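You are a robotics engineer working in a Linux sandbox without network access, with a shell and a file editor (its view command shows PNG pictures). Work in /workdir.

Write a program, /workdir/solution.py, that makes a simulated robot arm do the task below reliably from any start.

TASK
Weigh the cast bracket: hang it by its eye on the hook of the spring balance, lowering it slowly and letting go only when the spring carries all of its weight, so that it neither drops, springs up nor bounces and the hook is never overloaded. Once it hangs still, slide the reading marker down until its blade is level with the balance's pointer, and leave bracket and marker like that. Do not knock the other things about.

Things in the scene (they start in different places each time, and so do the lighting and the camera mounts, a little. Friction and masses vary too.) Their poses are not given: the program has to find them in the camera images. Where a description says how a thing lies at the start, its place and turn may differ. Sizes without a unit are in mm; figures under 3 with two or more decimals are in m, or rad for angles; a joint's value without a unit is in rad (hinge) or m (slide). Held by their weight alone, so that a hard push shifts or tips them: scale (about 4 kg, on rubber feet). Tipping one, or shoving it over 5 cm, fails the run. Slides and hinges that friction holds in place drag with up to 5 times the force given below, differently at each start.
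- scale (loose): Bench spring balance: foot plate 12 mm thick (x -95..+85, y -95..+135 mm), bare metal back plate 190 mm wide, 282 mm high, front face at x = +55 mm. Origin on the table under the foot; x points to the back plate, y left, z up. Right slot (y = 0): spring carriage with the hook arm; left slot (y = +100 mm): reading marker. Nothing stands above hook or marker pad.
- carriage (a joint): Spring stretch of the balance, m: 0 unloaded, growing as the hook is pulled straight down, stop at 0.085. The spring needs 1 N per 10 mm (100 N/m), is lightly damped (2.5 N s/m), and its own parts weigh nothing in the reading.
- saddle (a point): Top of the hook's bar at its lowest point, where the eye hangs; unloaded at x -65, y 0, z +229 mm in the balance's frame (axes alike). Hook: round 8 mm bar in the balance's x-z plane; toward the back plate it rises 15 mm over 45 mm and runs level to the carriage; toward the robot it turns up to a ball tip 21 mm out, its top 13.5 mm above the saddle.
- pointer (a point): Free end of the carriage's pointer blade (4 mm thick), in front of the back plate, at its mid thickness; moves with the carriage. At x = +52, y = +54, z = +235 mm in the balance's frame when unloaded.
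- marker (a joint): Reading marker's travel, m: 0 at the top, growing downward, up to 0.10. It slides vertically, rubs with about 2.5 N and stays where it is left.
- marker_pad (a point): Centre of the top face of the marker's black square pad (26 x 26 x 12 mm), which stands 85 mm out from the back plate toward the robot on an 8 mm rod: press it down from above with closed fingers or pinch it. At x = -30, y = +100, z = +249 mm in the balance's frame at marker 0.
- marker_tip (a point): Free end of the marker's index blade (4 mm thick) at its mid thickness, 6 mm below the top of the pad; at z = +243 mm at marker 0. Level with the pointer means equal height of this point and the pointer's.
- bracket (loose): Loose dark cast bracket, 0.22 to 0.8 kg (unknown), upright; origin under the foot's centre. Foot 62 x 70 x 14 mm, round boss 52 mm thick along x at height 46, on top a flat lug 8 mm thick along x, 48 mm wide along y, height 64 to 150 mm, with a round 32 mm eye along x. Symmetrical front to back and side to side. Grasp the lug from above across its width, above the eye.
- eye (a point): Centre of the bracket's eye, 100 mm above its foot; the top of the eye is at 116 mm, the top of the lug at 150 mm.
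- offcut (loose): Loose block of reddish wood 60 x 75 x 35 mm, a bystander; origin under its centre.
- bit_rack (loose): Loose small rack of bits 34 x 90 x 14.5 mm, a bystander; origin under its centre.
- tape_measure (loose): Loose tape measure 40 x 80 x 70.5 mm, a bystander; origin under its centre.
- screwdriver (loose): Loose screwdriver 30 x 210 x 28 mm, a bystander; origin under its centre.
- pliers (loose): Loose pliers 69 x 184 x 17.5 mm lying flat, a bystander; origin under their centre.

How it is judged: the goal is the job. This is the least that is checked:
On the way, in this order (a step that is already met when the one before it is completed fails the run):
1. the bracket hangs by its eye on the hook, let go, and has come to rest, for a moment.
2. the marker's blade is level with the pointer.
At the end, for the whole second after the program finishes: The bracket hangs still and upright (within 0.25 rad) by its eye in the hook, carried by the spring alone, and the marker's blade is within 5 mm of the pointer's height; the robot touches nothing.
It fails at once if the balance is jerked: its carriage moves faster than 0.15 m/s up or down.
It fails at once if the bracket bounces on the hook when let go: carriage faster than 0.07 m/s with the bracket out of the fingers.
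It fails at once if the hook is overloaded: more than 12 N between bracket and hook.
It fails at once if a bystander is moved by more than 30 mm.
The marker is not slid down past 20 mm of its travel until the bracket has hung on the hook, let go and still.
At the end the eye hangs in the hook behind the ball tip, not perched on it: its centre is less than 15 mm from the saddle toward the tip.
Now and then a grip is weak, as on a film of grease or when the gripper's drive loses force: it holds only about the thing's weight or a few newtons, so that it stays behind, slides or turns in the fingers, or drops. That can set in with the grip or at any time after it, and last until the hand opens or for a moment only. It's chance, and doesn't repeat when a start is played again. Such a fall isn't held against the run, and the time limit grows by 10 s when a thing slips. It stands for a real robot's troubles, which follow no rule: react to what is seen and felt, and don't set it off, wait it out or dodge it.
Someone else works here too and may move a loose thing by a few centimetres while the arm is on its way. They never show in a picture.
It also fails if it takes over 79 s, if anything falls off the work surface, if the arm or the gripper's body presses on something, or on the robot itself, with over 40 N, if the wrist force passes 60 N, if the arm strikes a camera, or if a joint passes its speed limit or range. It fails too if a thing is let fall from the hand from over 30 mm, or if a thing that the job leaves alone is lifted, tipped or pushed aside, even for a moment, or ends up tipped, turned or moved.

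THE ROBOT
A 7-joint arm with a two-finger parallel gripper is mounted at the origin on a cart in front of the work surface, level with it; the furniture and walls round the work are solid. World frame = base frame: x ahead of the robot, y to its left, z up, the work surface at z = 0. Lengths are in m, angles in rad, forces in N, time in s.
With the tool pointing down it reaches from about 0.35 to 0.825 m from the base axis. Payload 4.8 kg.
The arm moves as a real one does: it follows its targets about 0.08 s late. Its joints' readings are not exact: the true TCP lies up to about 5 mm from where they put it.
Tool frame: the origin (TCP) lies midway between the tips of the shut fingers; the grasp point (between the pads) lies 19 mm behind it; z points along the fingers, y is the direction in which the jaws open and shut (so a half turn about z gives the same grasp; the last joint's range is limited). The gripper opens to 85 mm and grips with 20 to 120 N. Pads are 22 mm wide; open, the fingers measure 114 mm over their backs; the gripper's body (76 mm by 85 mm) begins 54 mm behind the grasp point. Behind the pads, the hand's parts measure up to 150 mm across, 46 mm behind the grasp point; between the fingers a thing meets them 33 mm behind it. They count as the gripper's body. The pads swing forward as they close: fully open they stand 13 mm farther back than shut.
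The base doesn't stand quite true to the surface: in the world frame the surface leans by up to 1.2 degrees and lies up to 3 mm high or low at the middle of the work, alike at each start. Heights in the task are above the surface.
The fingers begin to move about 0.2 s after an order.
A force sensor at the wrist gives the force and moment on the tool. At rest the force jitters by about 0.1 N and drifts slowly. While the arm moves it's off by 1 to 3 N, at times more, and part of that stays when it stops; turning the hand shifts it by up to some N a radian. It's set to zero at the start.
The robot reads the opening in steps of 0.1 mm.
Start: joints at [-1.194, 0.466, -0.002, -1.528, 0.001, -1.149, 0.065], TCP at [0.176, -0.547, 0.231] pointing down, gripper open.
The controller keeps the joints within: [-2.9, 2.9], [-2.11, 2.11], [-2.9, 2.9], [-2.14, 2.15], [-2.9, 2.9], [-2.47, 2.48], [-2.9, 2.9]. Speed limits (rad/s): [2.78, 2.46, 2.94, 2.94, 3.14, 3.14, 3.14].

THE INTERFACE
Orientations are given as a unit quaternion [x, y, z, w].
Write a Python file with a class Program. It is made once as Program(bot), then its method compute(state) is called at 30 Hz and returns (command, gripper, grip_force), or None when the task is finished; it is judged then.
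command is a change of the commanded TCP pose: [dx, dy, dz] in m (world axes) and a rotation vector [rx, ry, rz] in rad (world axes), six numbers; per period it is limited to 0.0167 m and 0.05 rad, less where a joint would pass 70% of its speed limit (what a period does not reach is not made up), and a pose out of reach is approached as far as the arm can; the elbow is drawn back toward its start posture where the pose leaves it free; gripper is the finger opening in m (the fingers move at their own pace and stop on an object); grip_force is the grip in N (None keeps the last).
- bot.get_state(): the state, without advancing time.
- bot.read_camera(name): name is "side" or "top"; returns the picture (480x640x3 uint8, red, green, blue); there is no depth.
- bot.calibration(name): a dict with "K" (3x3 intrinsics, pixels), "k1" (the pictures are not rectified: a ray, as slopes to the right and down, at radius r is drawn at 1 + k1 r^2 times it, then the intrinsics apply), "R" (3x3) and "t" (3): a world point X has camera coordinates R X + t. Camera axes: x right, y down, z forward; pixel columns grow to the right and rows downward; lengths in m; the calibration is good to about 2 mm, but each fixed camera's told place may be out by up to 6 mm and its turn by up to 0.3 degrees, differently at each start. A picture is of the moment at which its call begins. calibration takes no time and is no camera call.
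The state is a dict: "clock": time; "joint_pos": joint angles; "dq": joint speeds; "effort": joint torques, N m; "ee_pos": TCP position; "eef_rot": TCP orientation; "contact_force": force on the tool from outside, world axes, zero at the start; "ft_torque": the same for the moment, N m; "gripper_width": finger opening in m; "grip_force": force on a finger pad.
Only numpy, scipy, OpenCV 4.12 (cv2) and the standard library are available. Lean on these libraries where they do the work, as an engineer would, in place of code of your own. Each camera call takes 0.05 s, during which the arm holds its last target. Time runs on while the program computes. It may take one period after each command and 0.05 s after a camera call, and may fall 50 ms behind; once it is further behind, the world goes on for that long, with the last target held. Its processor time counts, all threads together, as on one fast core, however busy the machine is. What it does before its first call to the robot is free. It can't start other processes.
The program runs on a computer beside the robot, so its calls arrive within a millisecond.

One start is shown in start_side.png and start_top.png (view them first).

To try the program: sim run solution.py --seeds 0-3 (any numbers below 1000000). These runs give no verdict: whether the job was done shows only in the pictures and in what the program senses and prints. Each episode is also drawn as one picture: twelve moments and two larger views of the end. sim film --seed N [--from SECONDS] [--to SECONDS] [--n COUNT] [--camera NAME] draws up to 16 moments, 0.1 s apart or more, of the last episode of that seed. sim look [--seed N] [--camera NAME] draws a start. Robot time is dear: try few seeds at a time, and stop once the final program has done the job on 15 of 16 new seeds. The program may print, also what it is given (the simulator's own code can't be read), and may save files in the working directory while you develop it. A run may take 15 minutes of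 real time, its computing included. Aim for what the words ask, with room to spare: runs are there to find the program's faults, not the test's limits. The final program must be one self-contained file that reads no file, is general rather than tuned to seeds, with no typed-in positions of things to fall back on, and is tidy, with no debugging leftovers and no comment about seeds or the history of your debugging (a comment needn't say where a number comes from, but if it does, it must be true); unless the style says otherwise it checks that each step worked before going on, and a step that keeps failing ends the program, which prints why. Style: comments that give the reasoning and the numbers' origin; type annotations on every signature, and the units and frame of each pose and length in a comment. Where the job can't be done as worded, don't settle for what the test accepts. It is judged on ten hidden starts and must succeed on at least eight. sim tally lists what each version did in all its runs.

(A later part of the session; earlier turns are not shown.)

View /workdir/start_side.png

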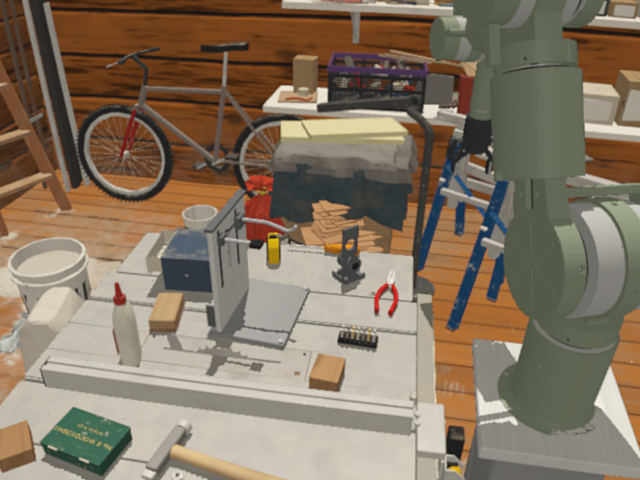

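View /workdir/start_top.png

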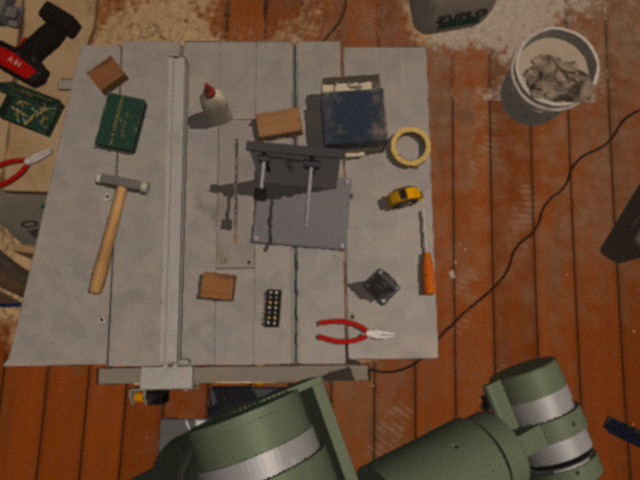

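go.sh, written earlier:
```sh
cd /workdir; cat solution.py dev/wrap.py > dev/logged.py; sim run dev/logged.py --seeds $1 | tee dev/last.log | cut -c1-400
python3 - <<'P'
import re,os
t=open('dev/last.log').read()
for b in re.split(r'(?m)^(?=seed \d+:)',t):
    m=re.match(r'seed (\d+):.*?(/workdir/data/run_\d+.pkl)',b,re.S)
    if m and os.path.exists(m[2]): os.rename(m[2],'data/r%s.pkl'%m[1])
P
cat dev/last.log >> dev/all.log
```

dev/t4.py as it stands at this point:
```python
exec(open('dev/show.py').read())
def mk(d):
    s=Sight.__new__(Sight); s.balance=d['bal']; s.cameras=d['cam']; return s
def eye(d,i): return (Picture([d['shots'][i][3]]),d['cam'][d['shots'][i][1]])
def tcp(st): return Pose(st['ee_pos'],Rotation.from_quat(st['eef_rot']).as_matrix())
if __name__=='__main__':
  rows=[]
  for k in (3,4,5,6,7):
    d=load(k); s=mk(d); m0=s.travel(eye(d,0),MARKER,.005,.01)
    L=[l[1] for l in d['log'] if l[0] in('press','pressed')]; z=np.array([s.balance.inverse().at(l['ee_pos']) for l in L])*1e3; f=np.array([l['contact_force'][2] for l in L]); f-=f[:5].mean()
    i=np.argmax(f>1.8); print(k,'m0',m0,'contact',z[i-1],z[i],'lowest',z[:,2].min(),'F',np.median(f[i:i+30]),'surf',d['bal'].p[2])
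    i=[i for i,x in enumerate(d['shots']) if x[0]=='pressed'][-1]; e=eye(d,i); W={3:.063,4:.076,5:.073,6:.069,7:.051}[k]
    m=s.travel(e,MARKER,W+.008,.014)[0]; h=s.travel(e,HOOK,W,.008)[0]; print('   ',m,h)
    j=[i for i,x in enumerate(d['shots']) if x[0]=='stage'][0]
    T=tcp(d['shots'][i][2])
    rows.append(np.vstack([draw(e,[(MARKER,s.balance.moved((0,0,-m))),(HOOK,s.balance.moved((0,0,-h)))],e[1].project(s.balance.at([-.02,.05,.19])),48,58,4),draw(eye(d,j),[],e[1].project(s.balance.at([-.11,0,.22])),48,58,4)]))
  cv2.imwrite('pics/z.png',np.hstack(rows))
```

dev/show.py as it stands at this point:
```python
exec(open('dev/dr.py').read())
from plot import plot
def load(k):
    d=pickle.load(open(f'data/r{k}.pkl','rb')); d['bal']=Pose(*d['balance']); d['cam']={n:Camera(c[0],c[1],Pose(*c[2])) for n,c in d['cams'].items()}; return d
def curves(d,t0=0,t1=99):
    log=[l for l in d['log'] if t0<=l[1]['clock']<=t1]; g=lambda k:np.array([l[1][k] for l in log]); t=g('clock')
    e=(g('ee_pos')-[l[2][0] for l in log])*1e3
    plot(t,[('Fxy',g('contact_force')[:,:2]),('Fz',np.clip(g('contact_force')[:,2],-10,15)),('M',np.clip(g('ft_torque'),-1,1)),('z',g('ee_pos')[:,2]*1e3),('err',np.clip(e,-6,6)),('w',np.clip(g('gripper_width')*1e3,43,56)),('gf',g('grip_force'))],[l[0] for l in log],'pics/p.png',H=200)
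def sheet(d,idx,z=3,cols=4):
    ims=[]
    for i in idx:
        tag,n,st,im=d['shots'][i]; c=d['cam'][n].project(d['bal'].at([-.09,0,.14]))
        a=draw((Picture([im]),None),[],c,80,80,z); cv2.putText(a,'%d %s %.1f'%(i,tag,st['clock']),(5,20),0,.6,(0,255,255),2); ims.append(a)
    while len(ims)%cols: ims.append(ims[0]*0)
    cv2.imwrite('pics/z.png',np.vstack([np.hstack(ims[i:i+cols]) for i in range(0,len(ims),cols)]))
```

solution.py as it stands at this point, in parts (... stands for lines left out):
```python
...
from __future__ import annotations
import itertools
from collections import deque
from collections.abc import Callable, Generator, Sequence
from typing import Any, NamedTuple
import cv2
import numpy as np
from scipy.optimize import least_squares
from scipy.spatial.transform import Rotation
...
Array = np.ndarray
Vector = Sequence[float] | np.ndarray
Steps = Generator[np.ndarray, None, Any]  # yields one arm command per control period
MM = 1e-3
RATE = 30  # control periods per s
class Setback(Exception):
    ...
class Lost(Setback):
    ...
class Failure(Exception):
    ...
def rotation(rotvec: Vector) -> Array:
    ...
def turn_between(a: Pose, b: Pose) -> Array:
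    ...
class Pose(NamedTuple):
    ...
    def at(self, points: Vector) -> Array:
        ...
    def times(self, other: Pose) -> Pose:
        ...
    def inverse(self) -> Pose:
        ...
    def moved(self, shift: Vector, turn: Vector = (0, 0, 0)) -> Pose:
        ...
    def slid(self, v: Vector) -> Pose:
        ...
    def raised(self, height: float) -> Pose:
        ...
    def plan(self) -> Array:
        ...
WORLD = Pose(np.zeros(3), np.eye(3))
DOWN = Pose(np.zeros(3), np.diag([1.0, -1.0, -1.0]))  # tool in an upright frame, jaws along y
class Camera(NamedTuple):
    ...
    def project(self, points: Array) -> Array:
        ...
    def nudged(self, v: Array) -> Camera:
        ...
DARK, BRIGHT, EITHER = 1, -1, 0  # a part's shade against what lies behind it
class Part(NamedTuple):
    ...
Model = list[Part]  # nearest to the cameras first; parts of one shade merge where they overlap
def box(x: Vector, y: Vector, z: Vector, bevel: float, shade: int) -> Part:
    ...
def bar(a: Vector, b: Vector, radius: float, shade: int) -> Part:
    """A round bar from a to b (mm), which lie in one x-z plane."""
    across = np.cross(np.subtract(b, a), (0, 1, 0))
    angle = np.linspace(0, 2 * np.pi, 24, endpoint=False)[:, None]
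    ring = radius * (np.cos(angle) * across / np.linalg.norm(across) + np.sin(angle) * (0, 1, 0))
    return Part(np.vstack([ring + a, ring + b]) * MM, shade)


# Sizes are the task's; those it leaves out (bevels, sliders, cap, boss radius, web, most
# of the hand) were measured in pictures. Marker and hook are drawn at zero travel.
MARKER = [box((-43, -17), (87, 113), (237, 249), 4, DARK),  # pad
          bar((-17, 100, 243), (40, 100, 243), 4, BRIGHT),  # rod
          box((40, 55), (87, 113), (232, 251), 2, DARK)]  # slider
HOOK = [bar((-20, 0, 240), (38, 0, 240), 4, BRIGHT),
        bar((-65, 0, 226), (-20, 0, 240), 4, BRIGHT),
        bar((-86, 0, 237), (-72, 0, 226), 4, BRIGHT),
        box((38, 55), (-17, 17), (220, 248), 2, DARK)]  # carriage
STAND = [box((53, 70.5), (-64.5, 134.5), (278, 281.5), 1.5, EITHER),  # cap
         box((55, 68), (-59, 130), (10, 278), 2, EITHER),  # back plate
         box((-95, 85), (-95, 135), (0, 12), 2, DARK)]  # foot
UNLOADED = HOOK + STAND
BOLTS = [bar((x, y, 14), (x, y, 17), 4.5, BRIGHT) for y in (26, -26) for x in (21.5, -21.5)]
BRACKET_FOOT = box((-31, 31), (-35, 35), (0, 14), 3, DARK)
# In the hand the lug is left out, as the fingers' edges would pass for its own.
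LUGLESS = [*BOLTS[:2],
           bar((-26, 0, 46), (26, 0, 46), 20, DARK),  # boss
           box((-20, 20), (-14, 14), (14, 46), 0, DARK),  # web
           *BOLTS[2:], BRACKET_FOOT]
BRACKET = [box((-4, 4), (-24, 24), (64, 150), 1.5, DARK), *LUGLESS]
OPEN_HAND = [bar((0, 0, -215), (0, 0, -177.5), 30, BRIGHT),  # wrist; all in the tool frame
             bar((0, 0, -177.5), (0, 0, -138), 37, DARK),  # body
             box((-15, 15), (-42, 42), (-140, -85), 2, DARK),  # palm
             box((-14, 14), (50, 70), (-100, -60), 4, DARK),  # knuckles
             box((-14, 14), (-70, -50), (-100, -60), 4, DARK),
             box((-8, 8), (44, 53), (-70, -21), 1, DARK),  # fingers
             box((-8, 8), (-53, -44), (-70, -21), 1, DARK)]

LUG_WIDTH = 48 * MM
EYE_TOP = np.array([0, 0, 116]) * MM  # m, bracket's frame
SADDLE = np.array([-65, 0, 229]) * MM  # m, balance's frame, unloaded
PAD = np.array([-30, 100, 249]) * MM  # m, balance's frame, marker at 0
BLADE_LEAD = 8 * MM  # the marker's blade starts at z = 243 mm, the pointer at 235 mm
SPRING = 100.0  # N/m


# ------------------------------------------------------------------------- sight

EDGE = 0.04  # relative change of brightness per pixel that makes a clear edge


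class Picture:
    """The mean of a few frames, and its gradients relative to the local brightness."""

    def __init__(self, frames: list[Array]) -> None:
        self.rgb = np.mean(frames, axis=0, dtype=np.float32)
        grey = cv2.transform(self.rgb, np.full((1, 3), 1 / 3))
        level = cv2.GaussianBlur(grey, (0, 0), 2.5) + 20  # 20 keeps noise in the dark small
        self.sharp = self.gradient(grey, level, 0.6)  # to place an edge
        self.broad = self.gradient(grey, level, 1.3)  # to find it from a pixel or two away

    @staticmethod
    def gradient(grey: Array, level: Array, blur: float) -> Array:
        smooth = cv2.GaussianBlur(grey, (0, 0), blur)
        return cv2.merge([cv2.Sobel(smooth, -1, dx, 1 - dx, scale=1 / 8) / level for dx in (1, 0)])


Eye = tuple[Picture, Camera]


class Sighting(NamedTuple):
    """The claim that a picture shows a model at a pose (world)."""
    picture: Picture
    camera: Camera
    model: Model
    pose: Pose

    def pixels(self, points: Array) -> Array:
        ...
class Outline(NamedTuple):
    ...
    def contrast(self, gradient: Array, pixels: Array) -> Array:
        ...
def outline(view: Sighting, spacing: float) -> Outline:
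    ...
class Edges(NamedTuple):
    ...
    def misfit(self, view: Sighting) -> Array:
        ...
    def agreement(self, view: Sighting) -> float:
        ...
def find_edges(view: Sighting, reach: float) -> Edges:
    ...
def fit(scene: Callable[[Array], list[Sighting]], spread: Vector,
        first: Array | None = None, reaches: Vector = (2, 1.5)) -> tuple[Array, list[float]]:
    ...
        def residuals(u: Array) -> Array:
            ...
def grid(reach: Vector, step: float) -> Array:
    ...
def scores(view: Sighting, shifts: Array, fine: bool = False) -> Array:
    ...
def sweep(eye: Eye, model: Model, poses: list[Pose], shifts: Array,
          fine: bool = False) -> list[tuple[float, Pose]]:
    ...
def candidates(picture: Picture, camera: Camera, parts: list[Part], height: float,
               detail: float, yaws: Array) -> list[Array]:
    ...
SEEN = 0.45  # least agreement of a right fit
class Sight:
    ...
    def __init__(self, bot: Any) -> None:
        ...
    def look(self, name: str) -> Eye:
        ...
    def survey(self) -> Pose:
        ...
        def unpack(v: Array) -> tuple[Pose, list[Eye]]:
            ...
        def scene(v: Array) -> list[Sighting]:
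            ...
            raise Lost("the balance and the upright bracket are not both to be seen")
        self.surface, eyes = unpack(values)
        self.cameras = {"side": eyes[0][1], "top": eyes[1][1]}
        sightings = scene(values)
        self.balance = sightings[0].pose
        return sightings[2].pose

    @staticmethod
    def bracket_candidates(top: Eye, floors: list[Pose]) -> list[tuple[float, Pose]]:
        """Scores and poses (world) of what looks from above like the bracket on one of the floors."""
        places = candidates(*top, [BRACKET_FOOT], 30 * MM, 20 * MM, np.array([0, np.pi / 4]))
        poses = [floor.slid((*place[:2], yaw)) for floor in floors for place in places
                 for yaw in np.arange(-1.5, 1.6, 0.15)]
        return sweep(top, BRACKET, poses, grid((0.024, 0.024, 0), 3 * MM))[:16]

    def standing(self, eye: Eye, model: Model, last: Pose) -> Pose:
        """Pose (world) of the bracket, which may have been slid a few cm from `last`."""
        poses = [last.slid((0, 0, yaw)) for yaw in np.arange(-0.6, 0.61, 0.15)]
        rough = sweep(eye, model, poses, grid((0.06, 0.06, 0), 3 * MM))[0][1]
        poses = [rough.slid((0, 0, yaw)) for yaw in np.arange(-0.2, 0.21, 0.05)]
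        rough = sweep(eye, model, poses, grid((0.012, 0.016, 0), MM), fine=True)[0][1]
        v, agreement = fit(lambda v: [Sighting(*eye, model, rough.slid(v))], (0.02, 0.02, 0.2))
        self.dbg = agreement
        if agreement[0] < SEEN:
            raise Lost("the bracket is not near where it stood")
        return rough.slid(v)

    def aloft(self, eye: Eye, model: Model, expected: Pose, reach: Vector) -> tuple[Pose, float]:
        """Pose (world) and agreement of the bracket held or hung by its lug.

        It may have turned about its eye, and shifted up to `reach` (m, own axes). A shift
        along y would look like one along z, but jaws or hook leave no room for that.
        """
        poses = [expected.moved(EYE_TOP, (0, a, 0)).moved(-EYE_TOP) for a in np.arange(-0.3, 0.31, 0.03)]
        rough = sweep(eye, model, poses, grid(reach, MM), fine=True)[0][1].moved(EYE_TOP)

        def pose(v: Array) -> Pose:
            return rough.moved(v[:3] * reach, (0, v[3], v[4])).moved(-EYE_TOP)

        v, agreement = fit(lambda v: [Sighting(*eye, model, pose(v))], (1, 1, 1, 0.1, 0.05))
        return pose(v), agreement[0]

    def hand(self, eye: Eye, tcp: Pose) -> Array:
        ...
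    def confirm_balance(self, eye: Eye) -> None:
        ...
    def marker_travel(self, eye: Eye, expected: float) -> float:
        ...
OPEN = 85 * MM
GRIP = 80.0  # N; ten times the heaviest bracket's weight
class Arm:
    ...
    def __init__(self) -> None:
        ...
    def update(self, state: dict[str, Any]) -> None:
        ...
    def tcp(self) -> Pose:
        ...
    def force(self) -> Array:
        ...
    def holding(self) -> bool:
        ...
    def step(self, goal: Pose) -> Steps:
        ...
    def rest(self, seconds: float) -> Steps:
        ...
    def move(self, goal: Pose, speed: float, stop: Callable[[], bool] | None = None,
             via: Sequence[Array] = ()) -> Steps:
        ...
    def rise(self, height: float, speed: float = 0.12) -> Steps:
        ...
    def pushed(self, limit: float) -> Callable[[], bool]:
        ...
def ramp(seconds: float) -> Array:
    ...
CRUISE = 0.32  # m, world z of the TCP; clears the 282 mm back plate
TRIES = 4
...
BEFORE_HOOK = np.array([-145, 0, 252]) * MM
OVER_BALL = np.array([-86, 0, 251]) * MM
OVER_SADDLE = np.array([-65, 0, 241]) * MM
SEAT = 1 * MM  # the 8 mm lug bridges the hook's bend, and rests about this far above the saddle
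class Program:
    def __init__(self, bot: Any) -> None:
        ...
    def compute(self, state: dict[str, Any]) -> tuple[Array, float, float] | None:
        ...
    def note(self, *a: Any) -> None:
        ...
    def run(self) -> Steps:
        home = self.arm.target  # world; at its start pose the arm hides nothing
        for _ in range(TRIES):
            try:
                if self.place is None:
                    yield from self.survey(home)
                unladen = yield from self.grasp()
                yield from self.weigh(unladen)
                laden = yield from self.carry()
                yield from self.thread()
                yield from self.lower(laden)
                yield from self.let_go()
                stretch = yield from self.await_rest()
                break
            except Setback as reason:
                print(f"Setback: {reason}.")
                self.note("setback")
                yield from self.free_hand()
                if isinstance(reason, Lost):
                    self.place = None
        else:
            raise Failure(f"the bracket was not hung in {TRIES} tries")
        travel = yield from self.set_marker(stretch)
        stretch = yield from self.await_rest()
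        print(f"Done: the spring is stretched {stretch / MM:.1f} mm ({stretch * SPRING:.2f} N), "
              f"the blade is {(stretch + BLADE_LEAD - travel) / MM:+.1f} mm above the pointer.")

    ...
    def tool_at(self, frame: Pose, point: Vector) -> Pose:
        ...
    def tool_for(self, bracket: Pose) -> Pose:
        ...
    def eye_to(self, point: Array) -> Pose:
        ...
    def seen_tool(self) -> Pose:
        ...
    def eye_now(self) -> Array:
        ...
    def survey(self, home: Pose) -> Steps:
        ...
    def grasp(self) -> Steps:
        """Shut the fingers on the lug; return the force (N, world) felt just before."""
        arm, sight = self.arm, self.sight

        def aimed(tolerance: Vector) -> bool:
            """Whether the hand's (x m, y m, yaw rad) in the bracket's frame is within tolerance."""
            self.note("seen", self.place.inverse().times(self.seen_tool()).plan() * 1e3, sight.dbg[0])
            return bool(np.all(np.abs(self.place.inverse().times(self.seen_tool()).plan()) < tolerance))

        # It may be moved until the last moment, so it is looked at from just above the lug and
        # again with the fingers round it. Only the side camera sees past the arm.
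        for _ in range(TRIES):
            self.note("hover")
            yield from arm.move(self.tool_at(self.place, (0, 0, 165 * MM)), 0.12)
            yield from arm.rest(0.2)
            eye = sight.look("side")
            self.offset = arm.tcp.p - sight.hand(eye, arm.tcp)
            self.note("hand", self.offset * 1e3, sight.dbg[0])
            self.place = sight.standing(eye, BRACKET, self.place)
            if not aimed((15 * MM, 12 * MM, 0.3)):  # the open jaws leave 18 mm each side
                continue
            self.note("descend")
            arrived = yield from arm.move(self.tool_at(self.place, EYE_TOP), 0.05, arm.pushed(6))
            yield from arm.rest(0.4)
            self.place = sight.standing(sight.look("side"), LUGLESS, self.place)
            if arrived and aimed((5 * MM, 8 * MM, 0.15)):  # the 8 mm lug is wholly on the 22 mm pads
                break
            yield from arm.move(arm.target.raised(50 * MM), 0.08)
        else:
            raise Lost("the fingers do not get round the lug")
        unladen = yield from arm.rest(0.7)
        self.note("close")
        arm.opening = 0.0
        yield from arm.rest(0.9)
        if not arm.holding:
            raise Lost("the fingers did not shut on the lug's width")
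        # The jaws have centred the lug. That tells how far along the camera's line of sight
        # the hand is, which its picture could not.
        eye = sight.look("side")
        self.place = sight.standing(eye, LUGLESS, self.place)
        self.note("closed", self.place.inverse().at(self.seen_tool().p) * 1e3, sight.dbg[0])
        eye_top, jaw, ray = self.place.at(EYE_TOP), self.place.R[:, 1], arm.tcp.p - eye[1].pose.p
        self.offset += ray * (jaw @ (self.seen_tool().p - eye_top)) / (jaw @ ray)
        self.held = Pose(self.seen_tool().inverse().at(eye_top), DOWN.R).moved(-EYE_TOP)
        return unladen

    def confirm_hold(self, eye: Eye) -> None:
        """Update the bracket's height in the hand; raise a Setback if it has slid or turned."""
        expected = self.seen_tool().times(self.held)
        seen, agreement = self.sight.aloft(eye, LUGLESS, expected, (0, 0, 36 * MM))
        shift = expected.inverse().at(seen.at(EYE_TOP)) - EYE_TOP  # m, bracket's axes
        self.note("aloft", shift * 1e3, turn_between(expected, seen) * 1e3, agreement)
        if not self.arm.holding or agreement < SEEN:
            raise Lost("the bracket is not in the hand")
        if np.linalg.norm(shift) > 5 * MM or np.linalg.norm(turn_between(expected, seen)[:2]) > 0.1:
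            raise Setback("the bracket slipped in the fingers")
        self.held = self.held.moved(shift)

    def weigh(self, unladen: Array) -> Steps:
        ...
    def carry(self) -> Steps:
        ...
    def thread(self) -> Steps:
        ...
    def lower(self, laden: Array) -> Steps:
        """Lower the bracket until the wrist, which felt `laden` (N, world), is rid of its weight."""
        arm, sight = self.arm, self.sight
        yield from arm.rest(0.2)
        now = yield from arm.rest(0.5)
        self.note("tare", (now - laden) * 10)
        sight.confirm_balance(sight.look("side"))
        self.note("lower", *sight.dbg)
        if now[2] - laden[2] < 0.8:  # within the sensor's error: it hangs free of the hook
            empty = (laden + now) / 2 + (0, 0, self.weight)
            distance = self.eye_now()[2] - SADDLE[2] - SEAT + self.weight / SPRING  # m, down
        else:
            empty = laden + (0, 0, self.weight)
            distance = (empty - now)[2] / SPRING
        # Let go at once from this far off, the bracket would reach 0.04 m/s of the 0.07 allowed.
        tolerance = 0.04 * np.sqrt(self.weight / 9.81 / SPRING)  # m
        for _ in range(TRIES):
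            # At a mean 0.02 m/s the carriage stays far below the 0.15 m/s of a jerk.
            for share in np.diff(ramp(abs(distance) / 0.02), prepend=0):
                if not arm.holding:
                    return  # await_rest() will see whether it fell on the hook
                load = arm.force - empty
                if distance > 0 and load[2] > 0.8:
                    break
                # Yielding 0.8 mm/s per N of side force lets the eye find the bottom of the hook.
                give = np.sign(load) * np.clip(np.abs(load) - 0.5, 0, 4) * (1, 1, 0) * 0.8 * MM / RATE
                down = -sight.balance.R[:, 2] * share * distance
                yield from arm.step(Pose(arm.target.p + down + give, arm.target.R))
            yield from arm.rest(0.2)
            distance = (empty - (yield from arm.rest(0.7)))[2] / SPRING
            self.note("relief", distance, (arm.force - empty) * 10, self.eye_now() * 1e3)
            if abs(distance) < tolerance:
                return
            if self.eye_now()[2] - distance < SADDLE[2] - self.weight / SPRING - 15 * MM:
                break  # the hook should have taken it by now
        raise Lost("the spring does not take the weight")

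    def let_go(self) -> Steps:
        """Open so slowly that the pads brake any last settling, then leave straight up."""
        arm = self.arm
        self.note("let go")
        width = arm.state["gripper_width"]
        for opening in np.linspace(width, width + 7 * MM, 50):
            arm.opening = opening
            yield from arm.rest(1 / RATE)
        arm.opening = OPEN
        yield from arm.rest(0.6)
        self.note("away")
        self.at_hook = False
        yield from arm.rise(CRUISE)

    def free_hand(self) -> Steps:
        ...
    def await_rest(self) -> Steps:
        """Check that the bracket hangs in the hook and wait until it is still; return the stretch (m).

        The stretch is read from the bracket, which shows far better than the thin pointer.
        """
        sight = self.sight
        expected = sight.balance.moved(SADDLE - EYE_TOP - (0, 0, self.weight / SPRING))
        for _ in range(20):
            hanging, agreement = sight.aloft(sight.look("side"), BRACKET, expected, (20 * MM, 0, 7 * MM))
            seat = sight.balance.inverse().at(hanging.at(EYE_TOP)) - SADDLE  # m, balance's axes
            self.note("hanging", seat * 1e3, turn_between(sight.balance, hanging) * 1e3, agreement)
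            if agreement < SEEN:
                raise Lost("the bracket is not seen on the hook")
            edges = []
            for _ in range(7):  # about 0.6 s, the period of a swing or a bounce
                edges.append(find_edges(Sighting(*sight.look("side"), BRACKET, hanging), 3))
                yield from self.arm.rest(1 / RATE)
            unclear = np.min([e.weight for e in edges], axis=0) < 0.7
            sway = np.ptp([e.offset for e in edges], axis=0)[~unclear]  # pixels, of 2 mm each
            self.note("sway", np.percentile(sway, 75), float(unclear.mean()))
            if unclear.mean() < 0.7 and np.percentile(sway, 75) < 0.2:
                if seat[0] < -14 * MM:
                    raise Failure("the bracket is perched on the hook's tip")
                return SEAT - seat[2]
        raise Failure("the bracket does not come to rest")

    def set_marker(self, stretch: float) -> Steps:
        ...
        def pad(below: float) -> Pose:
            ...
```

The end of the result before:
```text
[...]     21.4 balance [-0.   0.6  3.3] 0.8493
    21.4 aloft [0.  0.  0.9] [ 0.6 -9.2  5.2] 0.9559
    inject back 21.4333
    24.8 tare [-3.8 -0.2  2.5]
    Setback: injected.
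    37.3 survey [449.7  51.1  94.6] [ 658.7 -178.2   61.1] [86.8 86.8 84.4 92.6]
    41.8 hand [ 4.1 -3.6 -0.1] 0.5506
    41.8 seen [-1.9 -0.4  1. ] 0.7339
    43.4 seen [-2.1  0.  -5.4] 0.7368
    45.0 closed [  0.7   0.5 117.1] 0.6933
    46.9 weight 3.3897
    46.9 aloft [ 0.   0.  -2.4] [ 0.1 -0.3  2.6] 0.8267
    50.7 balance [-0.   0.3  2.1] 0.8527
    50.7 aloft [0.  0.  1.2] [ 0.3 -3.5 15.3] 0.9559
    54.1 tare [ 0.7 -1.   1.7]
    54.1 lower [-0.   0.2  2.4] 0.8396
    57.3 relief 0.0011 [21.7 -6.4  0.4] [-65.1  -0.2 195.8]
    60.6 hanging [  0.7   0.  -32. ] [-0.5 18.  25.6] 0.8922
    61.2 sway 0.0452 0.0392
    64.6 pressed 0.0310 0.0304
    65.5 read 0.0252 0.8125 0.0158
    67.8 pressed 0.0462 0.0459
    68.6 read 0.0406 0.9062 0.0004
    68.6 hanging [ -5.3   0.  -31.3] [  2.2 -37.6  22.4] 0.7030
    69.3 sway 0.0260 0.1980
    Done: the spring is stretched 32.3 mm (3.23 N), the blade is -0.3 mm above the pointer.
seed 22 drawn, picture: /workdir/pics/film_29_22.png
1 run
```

```bash
cd /workdir; sim film --seed 20 --from 11.1 --to 12.6 --n 12 --camera side; python3 - <<'E'
exec(open('dev/t4.py').read().split("if __name__")[0])
ims=[]
d=load(20); i=len(d['shots'])-4; e=eye(d,i); ims.append(draw(e,[],e[1].project(d['bal'].at([-.15,0,.1])),90,70,3)); e=eye(d,i+1); ims.append(draw(e,[],e[1].project(d['bal'].at([-.15,0,.1])),90,70,3))
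d=load(22); s=mk(d)
for i in [i for i,x in enumerate(d['shots']) if x[0] in('away','read')]:
    e=eye(d,i); p,a=s.aloft(e,BRACKET,s.balance.moved(SADDLE-EYE_TOP-(0,0,.034)),(.02,0,.007)); ims.append(draw(e,[(BRACKET,p)],e[1].project(d['bal'].at([-.065,0,.15])),30,42,5))
cv2.imwrite('pics/z.png',np.hstack(ims))
E
```

View /workdir/pics/z.png

```text
picture: /workdir/pics/part_0_20.png
```

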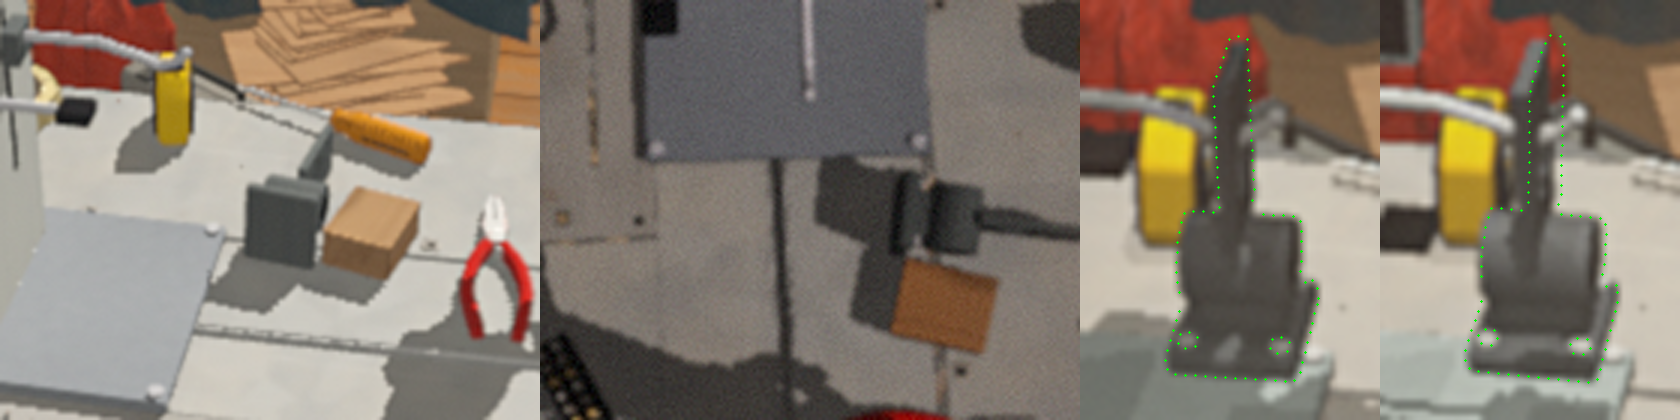

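View /workdir/pics/part_0_20.png

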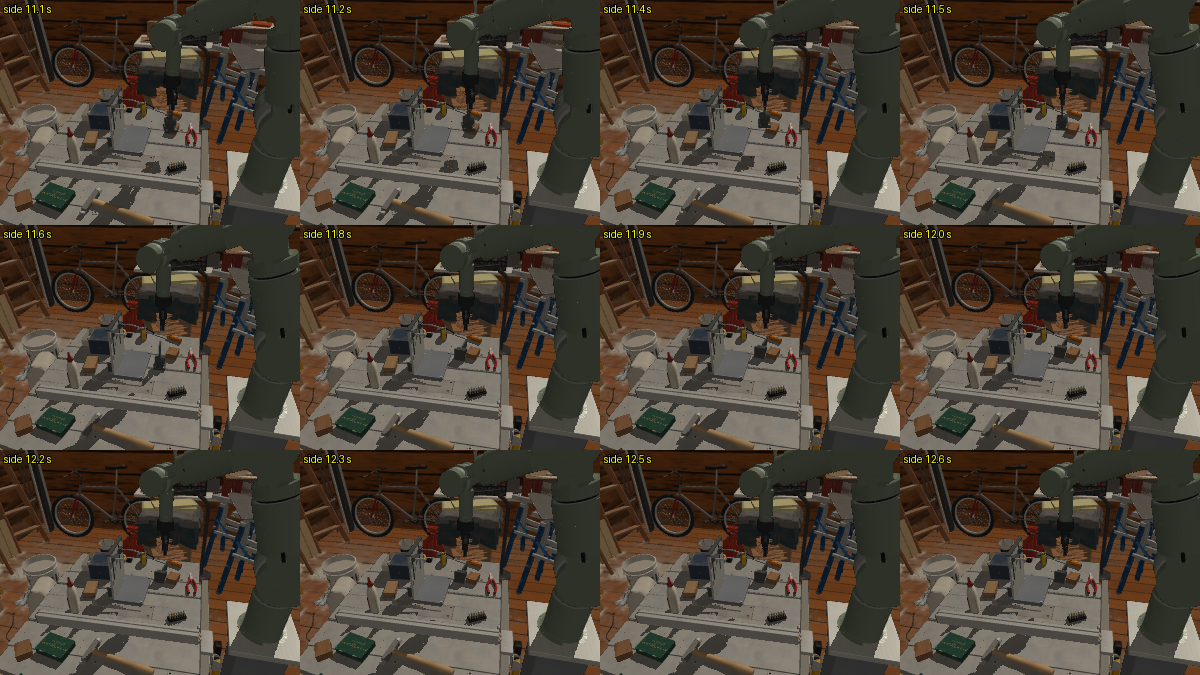

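```bash
cd /workdir; cat > dev/t7.py <<'E'
exec(open('dev/t4.py').read().split("if __name__")[0])
import itertools as it
np.set_printoptions(precision=2)
R=[]
for k in map(int,sys.argv[1:]):
    d=load(k); seg=[(t,[l[1] for l in g]) for t,g in it.groupby(d['log'],key=lambda l:l[0])]
    F=lambda L:np.array([l['contact_force'] for l in L]); last=lambda n:[i for i,s in enumerate(seg) if s[0]==n][-1]
    un=F(seg[last('close')-1][1])[-20:,2]; li=F(seg[last('lift')][1])[-23:,2]; st=F(seg[last('carry')][1])[-11:,2]; th=F(seg[last('thread')][1])[-14:,2]
    fin=F(seg[last('let go')-1][1])[-19:,2]; lg=F(seg[last('let go')][1]); after=lg[-35:,2]
    low=[l for t,L in seg[last('thread')+1:last('let go')+1] for l in L]; z=np.array([l['ee_pos'][2] for l in low]); W=un.mean()-li.mean()
    f=F(low)-F(seg[last('thread')][1])[-14:].mean(0)
    R.append([fin.mean()-after.mean(),un.mean()-after.mean(),st.mean()+W-after.mean(),th.mean()+W-after.mean()])
    print(k,'W %.2f'%W,'left on hand, unladen, stage, thread',np.array(R[-1]),'jitter',np.array([x.std() for x in (un,li,st,th,fin,after)]),'vmax %.3f'%(np.abs(np.diff(z)).max()*30),'hook max %.1f'%np.linalg.norm(f,axis=1).max())
print(np.sqrt(np.mean(np.square(R),0)),np.mean(R,0))
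E
python3 dev/t7.py 4 5 6 7 8 9 10 11 22
```

```text
4 W 7.88 left on hand, unladen, stage, thread [0.06 0.11 0.17 0.18] jitter [0.13 0.11 0.16 0.12 0.1  0.17] vmax 0.032 hook max 8.4
5 W 7.35 left on hand, unladen, stage, thread [-0.12 -0.3  -0.3  -0.21] jitter [0.19 0.14 0.26 0.11 0.1  0.13] vmax 0.033 hook max 8.0
6 W 6.84 left on hand, unladen, stage, thread [-0.15 -0.12 -0.05 -0.29] jitter [0.22 0.27 0.46 0.08 0.24 0.11] vmax 0.031 hook max 8.7
7 W 5.15 left on hand, unladen, stage, thread [0.06 0.2  0.08 0.12] jitter [0.21 0.19 0.25 0.12 0.13 0.15] vmax 0.039 hook max 5.7
8 W 6.88 left on hand, unladen, stage, thread [ 0.24  0.09 -0.06  0.29] jitter [0.23 0.17 0.14 0.12 0.11 0.19] vmax 0.038 hook max 7.4
9 W 7.67 left on hand, unladen, stage, thread [ 0.05 -0.24 -0.1  -0.15] jitter [0.18 0.19 0.12 0.12 0.11 0.11] vmax 0.032 hook max 8.6
10 W 6.73 left on hand, unladen, stage, thread [-0.23 -0.2  -0.25 -0.38] jitter [0.14 0.24 0.12 0.07 0.12 0.13] vmax 0.032 hook max 7.4
11 W 2.72 left on hand, unladen, stage, thread [-0.16 -0.11 -0.13 -0.21] jitter [0.18 0.21 0.37 0.11 0.14 0.17] vmax 0.047 hook max 3.4
22 W 3.39 left on hand, unladen, stage, thread [-0.11 -0.07 -0.07  0.1 ] jitter [0.21 0.15 0.1  0.12 0.27 0.09] vmax 0.048 hook max 4.2
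[0.15 0.18 0.16 0.23] [-0.04 -0.07 -0.08 -0.06]
```

```bash
cd /workdir; python3 - <<'E'
s=open('solution.py').read()
def rep(a,b):
    global s
    assert s.count(a)>=1,a
    s=s.replace(a,b)
def between(a,b,new):
    global s
    i=s.index(a); j=s.index(b,i) if b else len(s); s=s[:i]+new+s[j:]
between("    def aloft(","        def pose(v",'''    @staticmethod
    def aloft(eye: Eye, model: Model, expected: Pose, reach: Vector, tilt: float) -> tuple[Pose, float]:
        """Pose (world) and agreement of the bracket held or hung by its lug, near `expected`.

        It may have shifted up to `reach` (m, own axes) and swung up to `tilt` (rad) about y.
        A shift along y would look like one along z, but jaws or hook leave no room for that.
        """
        poses = [expected.moved(EYE_TOP, (0, a, 0)).moved(-EYE_TOP)
                 for a in np.arange(-tilt, tilt + 0.001, 0.025)]
        rough = sweep(eye, model, poses, grid(reach, MM), fine=True)[0][1].moved(EYE_TOP)

''')
rep("(0, 0, 36 * MM))","(0, 0, 36 * MM), 0.3)")
rep('''            hanging, agreement = sight.aloft(sight.look("side"), BRACKET, expected, (20 * MM, 0, 7 * MM))''','''            # Resting on one rim of its 8 mm eye, some 80 mm above its centre, it leans 0.05 rad.
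            hanging, agreement = sight.aloft(sight.look("side"), BRACKET, expected, (0.022, 0, 0.007), 0.05)''')
between("        if now[2] - laden[2] < 0.8:","        for _ in range(TRIES):\n            # At a mean",'''        balanced = SADDLE[2] + SEAT - self.weight / SPRING  # m, balance's z of the eye's top
        if now[2] - laden[2] < 0.8:  # within the sensor's error: it hangs free of the hook
            empty = (laden + now) / 2 + (0, 0, self.weight)
            distance = self.eye_now()[2] - balanced  # m, down
        else:
            empty = laden + (0, 0, self.weight)
            distance = (empty - now)[2] / SPRING
        # Let go from this far off (m), the bracket would reach half of the 0.07 m/s allowed.
        tolerance = 0.035 * np.sqrt(self.weight / 9.81 / SPRING)
''')
between("            distance = (empty - (yield from arm.rest(0.7)))","        raise Lost(\"the spring",'''            by_force = (empty - (yield from arm.rest(0.7)))[2] / SPRING
            by_height = self.eye_now()[2] - balanced
            self.note("relief", by_force, by_height, (arm.force - empty) * 10, self.eye_now() * 1e3)
            if by_force - by_height > 15 * MM:
                break  # the eye has missed the hook
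            # Each is good to about 1.5 mm; if they part, the lug has slid and only the force is right.
            distance = (by_force + by_height) / 2 if abs(by_force - by_height) < 5 * MM else by_force
            if abs(distance) < tolerance:
                return
''')
rep('"""Open so slowly that the pads brake any last settling, then leave straight up."""','"""Ease the fingers off, so that the bracket settles between them, then leave straight up."""')
open('solution.py','w').write(s)
E
bash dev/go.sh 23-26; bash dev/go.sh 20
```

```text
seed 23: ran (33.01 s, 0.69 s of it while the program computed)
  peaks (forces smoothed over 0.04 s; joint_speed as a share of its limit): {'wrist_N': 19.65, 'joint_speed': 0.17}; upsets: ['bracket was moved 27 mm at 2.0 s']
  printed:
    /workdir/data/run_1799219843626989127.pkl
    0.0 survey [ 515.3 -357.2 -270.7] [ 681.2 -149.9 -156.1] [ 84.6  74.5  92.1 100. ]
    3.5 hand [-3.2 -4.5  0.1] 0.4745
    3.5 seen [-15.4 -16.5 -24. ] 0.9000
    4.2 hand [-3.8 -1.7  0.1] 0.5000
    4.2 seen [ 1.5 -2.2 -0.2] 0.9556
    5.7 seen [-1.6  0.  14.7] 0.9194
    7.4 closed [  0.5  -5.9 117.2] 0.8710
    9.3 weight 4.1433
    9.3 aloft [ 0.   0.  -0.6] [ 0.1  0.9 -6.2] 0.8197
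    12.8 balance [ 0.  -0.3  0.9] 0.7785
    12.8 aloft [0.  0.  0.5] [1.3 7.9 2.9] 0.8158
    16.1 tare [-3.4  2.7  0.9]
    16.1 lower [-0.1  0.3  2.9] 0.8333
    19.7 relief -0.0013 0.0000 [12.4 -2.9  0.8] [-64.6  -0.5 188.6]
    23.1 hanging [ -4.2   0.  -37.3] [ -9.6 -59.6  26. ] 0.7379
    23.7 sway 0.0447 0.0680
    27.3 pressed 0.0363 0.0351
    28.1 read 0.0335 0.8226 0.0128
    30.2 pressed 0.0479 0.0470
    31.0 read 0.0453 0.8710 0.0009
    31.0 hanging [ -0.6   0.  -37.1] [ -2.5 -16.2  -3.3] 0.8365
    31.7 sway 0.0415 0.0571
    Done: the spring is stretched 38.1 mm (3.81 N), the blade is +0.8 mm above the pointer.
seed 24: ran (35.39 s, 0.71 s of it while the program computed)
  peaks (forces smoothed over 0.04 s; joint_speed as a share of its limit): {'wrist_N': 20.62, 'joint_speed': 0.21}; upsets: ['bracket was moved 35 mm at 2.9 s']
  printed:
    /workdir/data/run_1799219843460501129.pkl
    0.0 survey [ 457.5 -215.1 -351.2] [ 653.8 -176.9    8.4] [83.5 86.1 93.8 92.3]
    3.6 hand [  0.  -11.8  -0. ] 0.4730
    3.6 seen [ 19.4  34.  -14.4] 0.9691
    4.4 hand [ -0.8 -12.1  -0. ] 0.5352
    4.4 seen [ 1.4 -0.9 -5.7] 0.9490
    5.9 seen [-2.1  0.2 11. ] 0.9130
    7.6 closed [  0.2   2.8 117.1] 0.8971
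    9.4 weight 6.7571
    9.4 aloft [-0.   0.  -0.2] [0.3 0.  8.7] 0.8986
    12.1 balance [-0.1  0.3  0.5] 0.8014
    12.1 aloft [0.  0.  0.7] [ 0.2 15.  12.7] 0.9275
    15.4 tare [-0.1  3.6  2.1]
    15.4 lower [0.  0.3 0.9] 0.8014
    20.4 relief -0.0025 0.0001 [12.7 -4.5  2.8] [-64.7  -0.5 162.5]
    23.9 hanging [  1.    0.  -66.5] [  0.  -20.3  12.7] 0.9592
    24.6 sway 0.0400 0.0306
    29.3 pressed 0.0655 0.0649
    30.1 read 0.0572 0.7903 0.0183
    32.6 pressed 0.0832 0.0827
    33.4 read 0.0748 0.7705 0.0008
    33.4 hanging [  0.9   0.  -66.6] [  0.  -22.   12.1] 0.9072
    34.1 sway 0.0312 0.0204
    Done: the spring is stretched 67.6 mm (6.76 N), the blade is +0.8 mm above the pointer.
seed 25: ran (31.43 s, 0.68 s of it while the program computed)
  peaks (forces smoothed over 0.04 s; joint_speed as a share of its limit): {'wrist_N': 20.74, 'joint_speed': 0.42}
  printed:
    /workdir/data/run_1799219843537984774.pkl
    0.0 survey [ 430.  -256.3  248.7] [ 598.4 -223.6  -53.8] [ 75.8  81.8  98.9 100. ]
    3.8 hand [  2.6 -12.9  -0.1] 0.6613
    3.8 seen [-1.4 12.8 14.4] 0.9565
    4.5 hand [  3.3 -13.9  -0.1] 0.5984
    4.5 seen [-1.4  0.2  0. ] 0.9560
    6.0 seen [-1.8  1.1 -9.5] 1.0000
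    7.7 closed [  0.1   3.6 117.1] 0.9839
    9.6 weight 3.0258
    9.6 aloft [ 0.   0.  -0.2] [-1.1  4.5 -0.3] 0.8226
    11.8 balance [-0.   0.3 -2. ] 0.7314
    11.8 aloft [-0.   0.  -0.3] [ 1.   2.8 34.7] 0.9130
    15.1 tare [-1.9  1.9 -2.5]
    15.1 lower [ 0.   0.4 -0.9] 0.7597
    18.2 relief -0.0000 0.0001 [ 8.6 -6.8 -0.6] [-64.7  -0.7 199.9]
    21.4 hanging [  0.8  -0.  -29.4] [ -1.4 -14.7  63.2] 0.8800
    22.0 sway 0.0541 0.0918
    25.3 pressed 0.0284 0.0279
    26.1 read 0.0207 0.9016 0.0176
    28.6 pressed 0.0455 0.0452
    29.4 read 0.0384 0.9180 -0.0001
    29.4 hanging [  0.8  -0.  -29.3] [ -1.4 -14.7  61.6] 0.8800
    30.1 sway 0.0576 0.0918
    Done: the spring is stretched 30.3 mm (3.03 N), the blade is -0.1 mm above the pointer.
seed 26: ran (41.03 s, 0.69 s of it while the program computed)
  peaks (forces smoothed over 0.04 s; joint_speed as a share of its limit): {'wrist_N': 23.01, 'joint_speed': 0.29}
  printed:
    /workdir/data/run_1799219843515669721.pkl
    0.0 survey [ 502.9  -20.4 -649. ] [ 604.5 -248.6   84.6] [84.3 91.6 93.8 75.9]
    4.3 hand [ 3.1 -9.6 -0.1] 0.4516
    4.3 seen [-8.   3.6 -2.4] 0.9911
    5.9 seen [-1.9 -1.5  2.2] 0.9268
    7.5 closed [ -0.2   1.5 116.5] 0.9390
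    9.4 weight -0.2188
    9.4 aloft [ -0.   -0.  -13.6] [6.1 8.  8. ] 0.9512
    Setback: the bracket slipped in the fingers.
    12.3 hand [  2.7 -10.6  -0.1] 0.4332
    12.3 seen [  0.6   2.9 -16.4] 0.9912
    13.9 seen [-0.2 -0.6 -4.2] 0.9277
    15.5 closed [ -0.6   2.8 116.5] 0.9390
    17.4 weight 3.3308
    17.4 aloft [-0.  -0.  -0.4] [-2.2 -3.1 -0.8] 0.9136
    21.2 balance [0.2 0.2 5.1] 0.8080
    21.2 aloft [ 0.  -0.   0.7] [ 0.4 -5.3 -6.6] 0.8788
    24.5 tare [ 0.1 -0.3  2.5]
    24.5 lower [0.1 0.3 5.5] 0.7536
    27.8 relief -0.0027 -0.0000 [-3.2 -7.2  2.3] [-64.8  -0.4 196.7]
    31.1 hanging [ -0.   0. -31.] [  1.  -13.6  10.8] 0.8817
    31.7 sway 0.0231 0.0430
    35.0 pressed 0.0300 0.0293
    35.8 read 0.0232 0.8387 0.0167
    38.2 pressed 0.0460 0.0454
    39.0 read 0.0395 0.7377 0.0005
    39.0 hanging [  0.1  -0.  -31.1] [  1.  -11.8  10. ] 0.8387
    39.7 sway 0.0197 0.0323
    Done: the spring is stretched 32.1 mm (3.21 N), the blade is +0.6 mm above the pointer.
seed 23 drawn, picture: /workdir/pics/film_33_23.png
seed 24 drawn, picture: /workdir/pics/film_33_24.png
seed 25 drawn, picture: /workdir/pics/film_33_25.png
seed 26 drawn, picture: /workdir/pics/film_33_26.png
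4 run
seed 20: ran (39.38 s, 0.73 s of it while the program computed)
  peaks (forces smoothed over 0.04 s; joint_speed as a share of its limit): {'wrist_N': 35.2, 'joint_speed': 0.21}; upsets: ['bracket was moved 26 mm at 3.1 s']
  printed:
    /workdir/data/run_1799219928995201095.pkl
    0.0 survey [ 461.2 -113.5  367.5] [ 666.  -169.6   13.6] [71.  75.1 91.2 78.1]
    3.9 hand [-4.  -3.3  0.1] 0.6408
    3.9 seen [ 16.2 -22.3  -6.2] 0.9703
    4.7 hand [-3.9 -3.1  0. ] 0.6174
    4.7 seen [-2.3  0.9  1.1] 0.9510
    6.2 seen [-2.6  1.1  8.6] 0.9577
    7.9 closed [  0.1   2.6 117. ] 0.9315
    9.7 weight 1.7809
    9.7 aloft [  0.   -0.  -13.8] [-3.2  8.1 -7. ] 0.9444
    Setback: the bracket slipped in the fingers.
    12.6 hand [-3.8 -3.5  0. ] 0.5946
    12.6 seen [  2.1   3.  -17.6] 0.9320
    14.1 seen [-0.5 -0.2  9.6] 0.9452
    15.8 closed [ -1.    2.8 116.5] 0.9315
    17.7 weight 2.5049
    17.7 aloft [-0.   0.  -0.1] [-2.5  6.  -5.3] 0.9041
    20.4 balance [ 0.  -0.5 -3.6] 0.6838
    20.4 aloft [ 0.  -0.   0.2] [ 0.6 10.3 30.2] 0.8873
    23.7 tare [-2.2  0.1  0.6]
    23.7 lower [-0.1 -0.2 -3.1] 0.7045
    26.5 relief -0.0018 -0.0004 [10.8 -8.5  2. ] [-65.1  -0.4 204.6]
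    29.7 hanging [ -0.6  -0.  -23.3] [-0.1 18.  14. ] 0.7549
    30.4 sway 0.0315 0.1765
    33.4 pressed 0.0223 0.0214
    34.2 read 0.0153 0.7500 0.0170
    36.6 pressed 0.0384 0.0380
    37.4 read 0.0340 0.6719 -0.0017
    37.4 hanging [ -0.6  -0.  -23.4] [-0.1 18.9 13.5] 0.7647
    38.1 sway 0.0306 0.1961
    Done: the spring is stretched 24.4 mm (2.44 N), the blade is -1.6 mm above the pointer.
seed 20 drawn, picture: /workdir/pics/film_34_20.png
1 run
```

```bash
cd /workdir; python3 dev/t7.py 20 23 24 25 26; python3 - <<'E'
exec(open('dev/t4.py').read().split("if __name__")[0])
for k in (20,23,26,22):
    d=load(k); f=[np.linalg.norm(l[1]['contact_force']) for l in d['log']]; i=np.argmax(f); print(k,f[i],d['log'][i][0],d['log'][i][1]['clock'])
d=load(23); L=[l for l in d['log'] if 5<l[1]['clock']<24]; g=lambda k:np.array([l[1][k] for l in L]); fz=g('contact_force')[:,2]
plot(g('clock'),[('Fz',np.clip(fz,-5,1)),('Fz smooth',np.clip(np.convolve(np.where(fz<-2,fz+4,fz).clip(-1,1),np.ones(9)/9,'same'),-.6,.6)),('dq',np.linalg.norm(g('dq'),axis=1).clip(0,.1))],[l[0] for l in L],'pics/p.png',H=200)
ims=[]
for k,ex in ((20,(.016,.033)),(23,(.033,.045))):
    d=load(k); s=mk(d)
    for i,x in zip([i for i,x in enumerate(d['shots']) if x[0]=='pressed'],ex):
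        e=eye(d,i); m=s.marker_travel(e,x); W={20:.0244,23:.0381}[k]
        ims.append(draw(e,[(MARKER,s.balance.moved((0,0,-m))),(HOOK,s.balance.moved((0,0,-W)))],e[1].project(s.balance.at([-.015,.05,.2])),47,42,5))
cv2.imwrite('pics/z.png',np.vstack([np.hstack(ims),cv2.imread('pics/p.png')[:,:1880]]))
E
```

View /workdir/pics/z.png

```text
20 W 2.49 left on hand, unladen, stage, thread [ 0.17  0.06 -0.1  -0.01] jitter [0.17 0.16 0.4  0.17 0.16 0.13] vmax 0.048 hook max 3.2
23 W 4.16 left on hand, unladen, stage, thread [ 0.27 -0.11  0.12  0.17] jitter [0.17 0.18 0.23 0.11 0.12 0.14] vmax 0.036 hook max 5.2
24 W 6.77 left on hand, unladen, stage, thread [ 0.19 -0.03 -0.13  0.04] jitter [0.15 0.19 0.24 0.12 0.11 0.11] vmax 0.032 hook max 7.9
25 W 2.99 left on hand, unladen, stage, thread [ 0.15 -0.13  0.23 -0.02] jitter [0.2  0.23 0.13 0.22 0.1  0.17] vmax 0.039 hook max 3.9
26 W 3.33 left on hand, unladen, stage, thread [ 0.23 -0.09 -0.18  0.08] jitter [0.15 0.22 0.12 0.21 0.1  0.12] vmax 0.041 hook max 4.2
[0.21 0.09 0.16 0.09] [ 0.2  -0.06 -0.01  0.05]
20 37.97854306327771 close 15.3833
23 23.851091320827837 close 6.975
26 31.86636494942758 close 15.125
22 42.93528751416578 close 7.3333
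```

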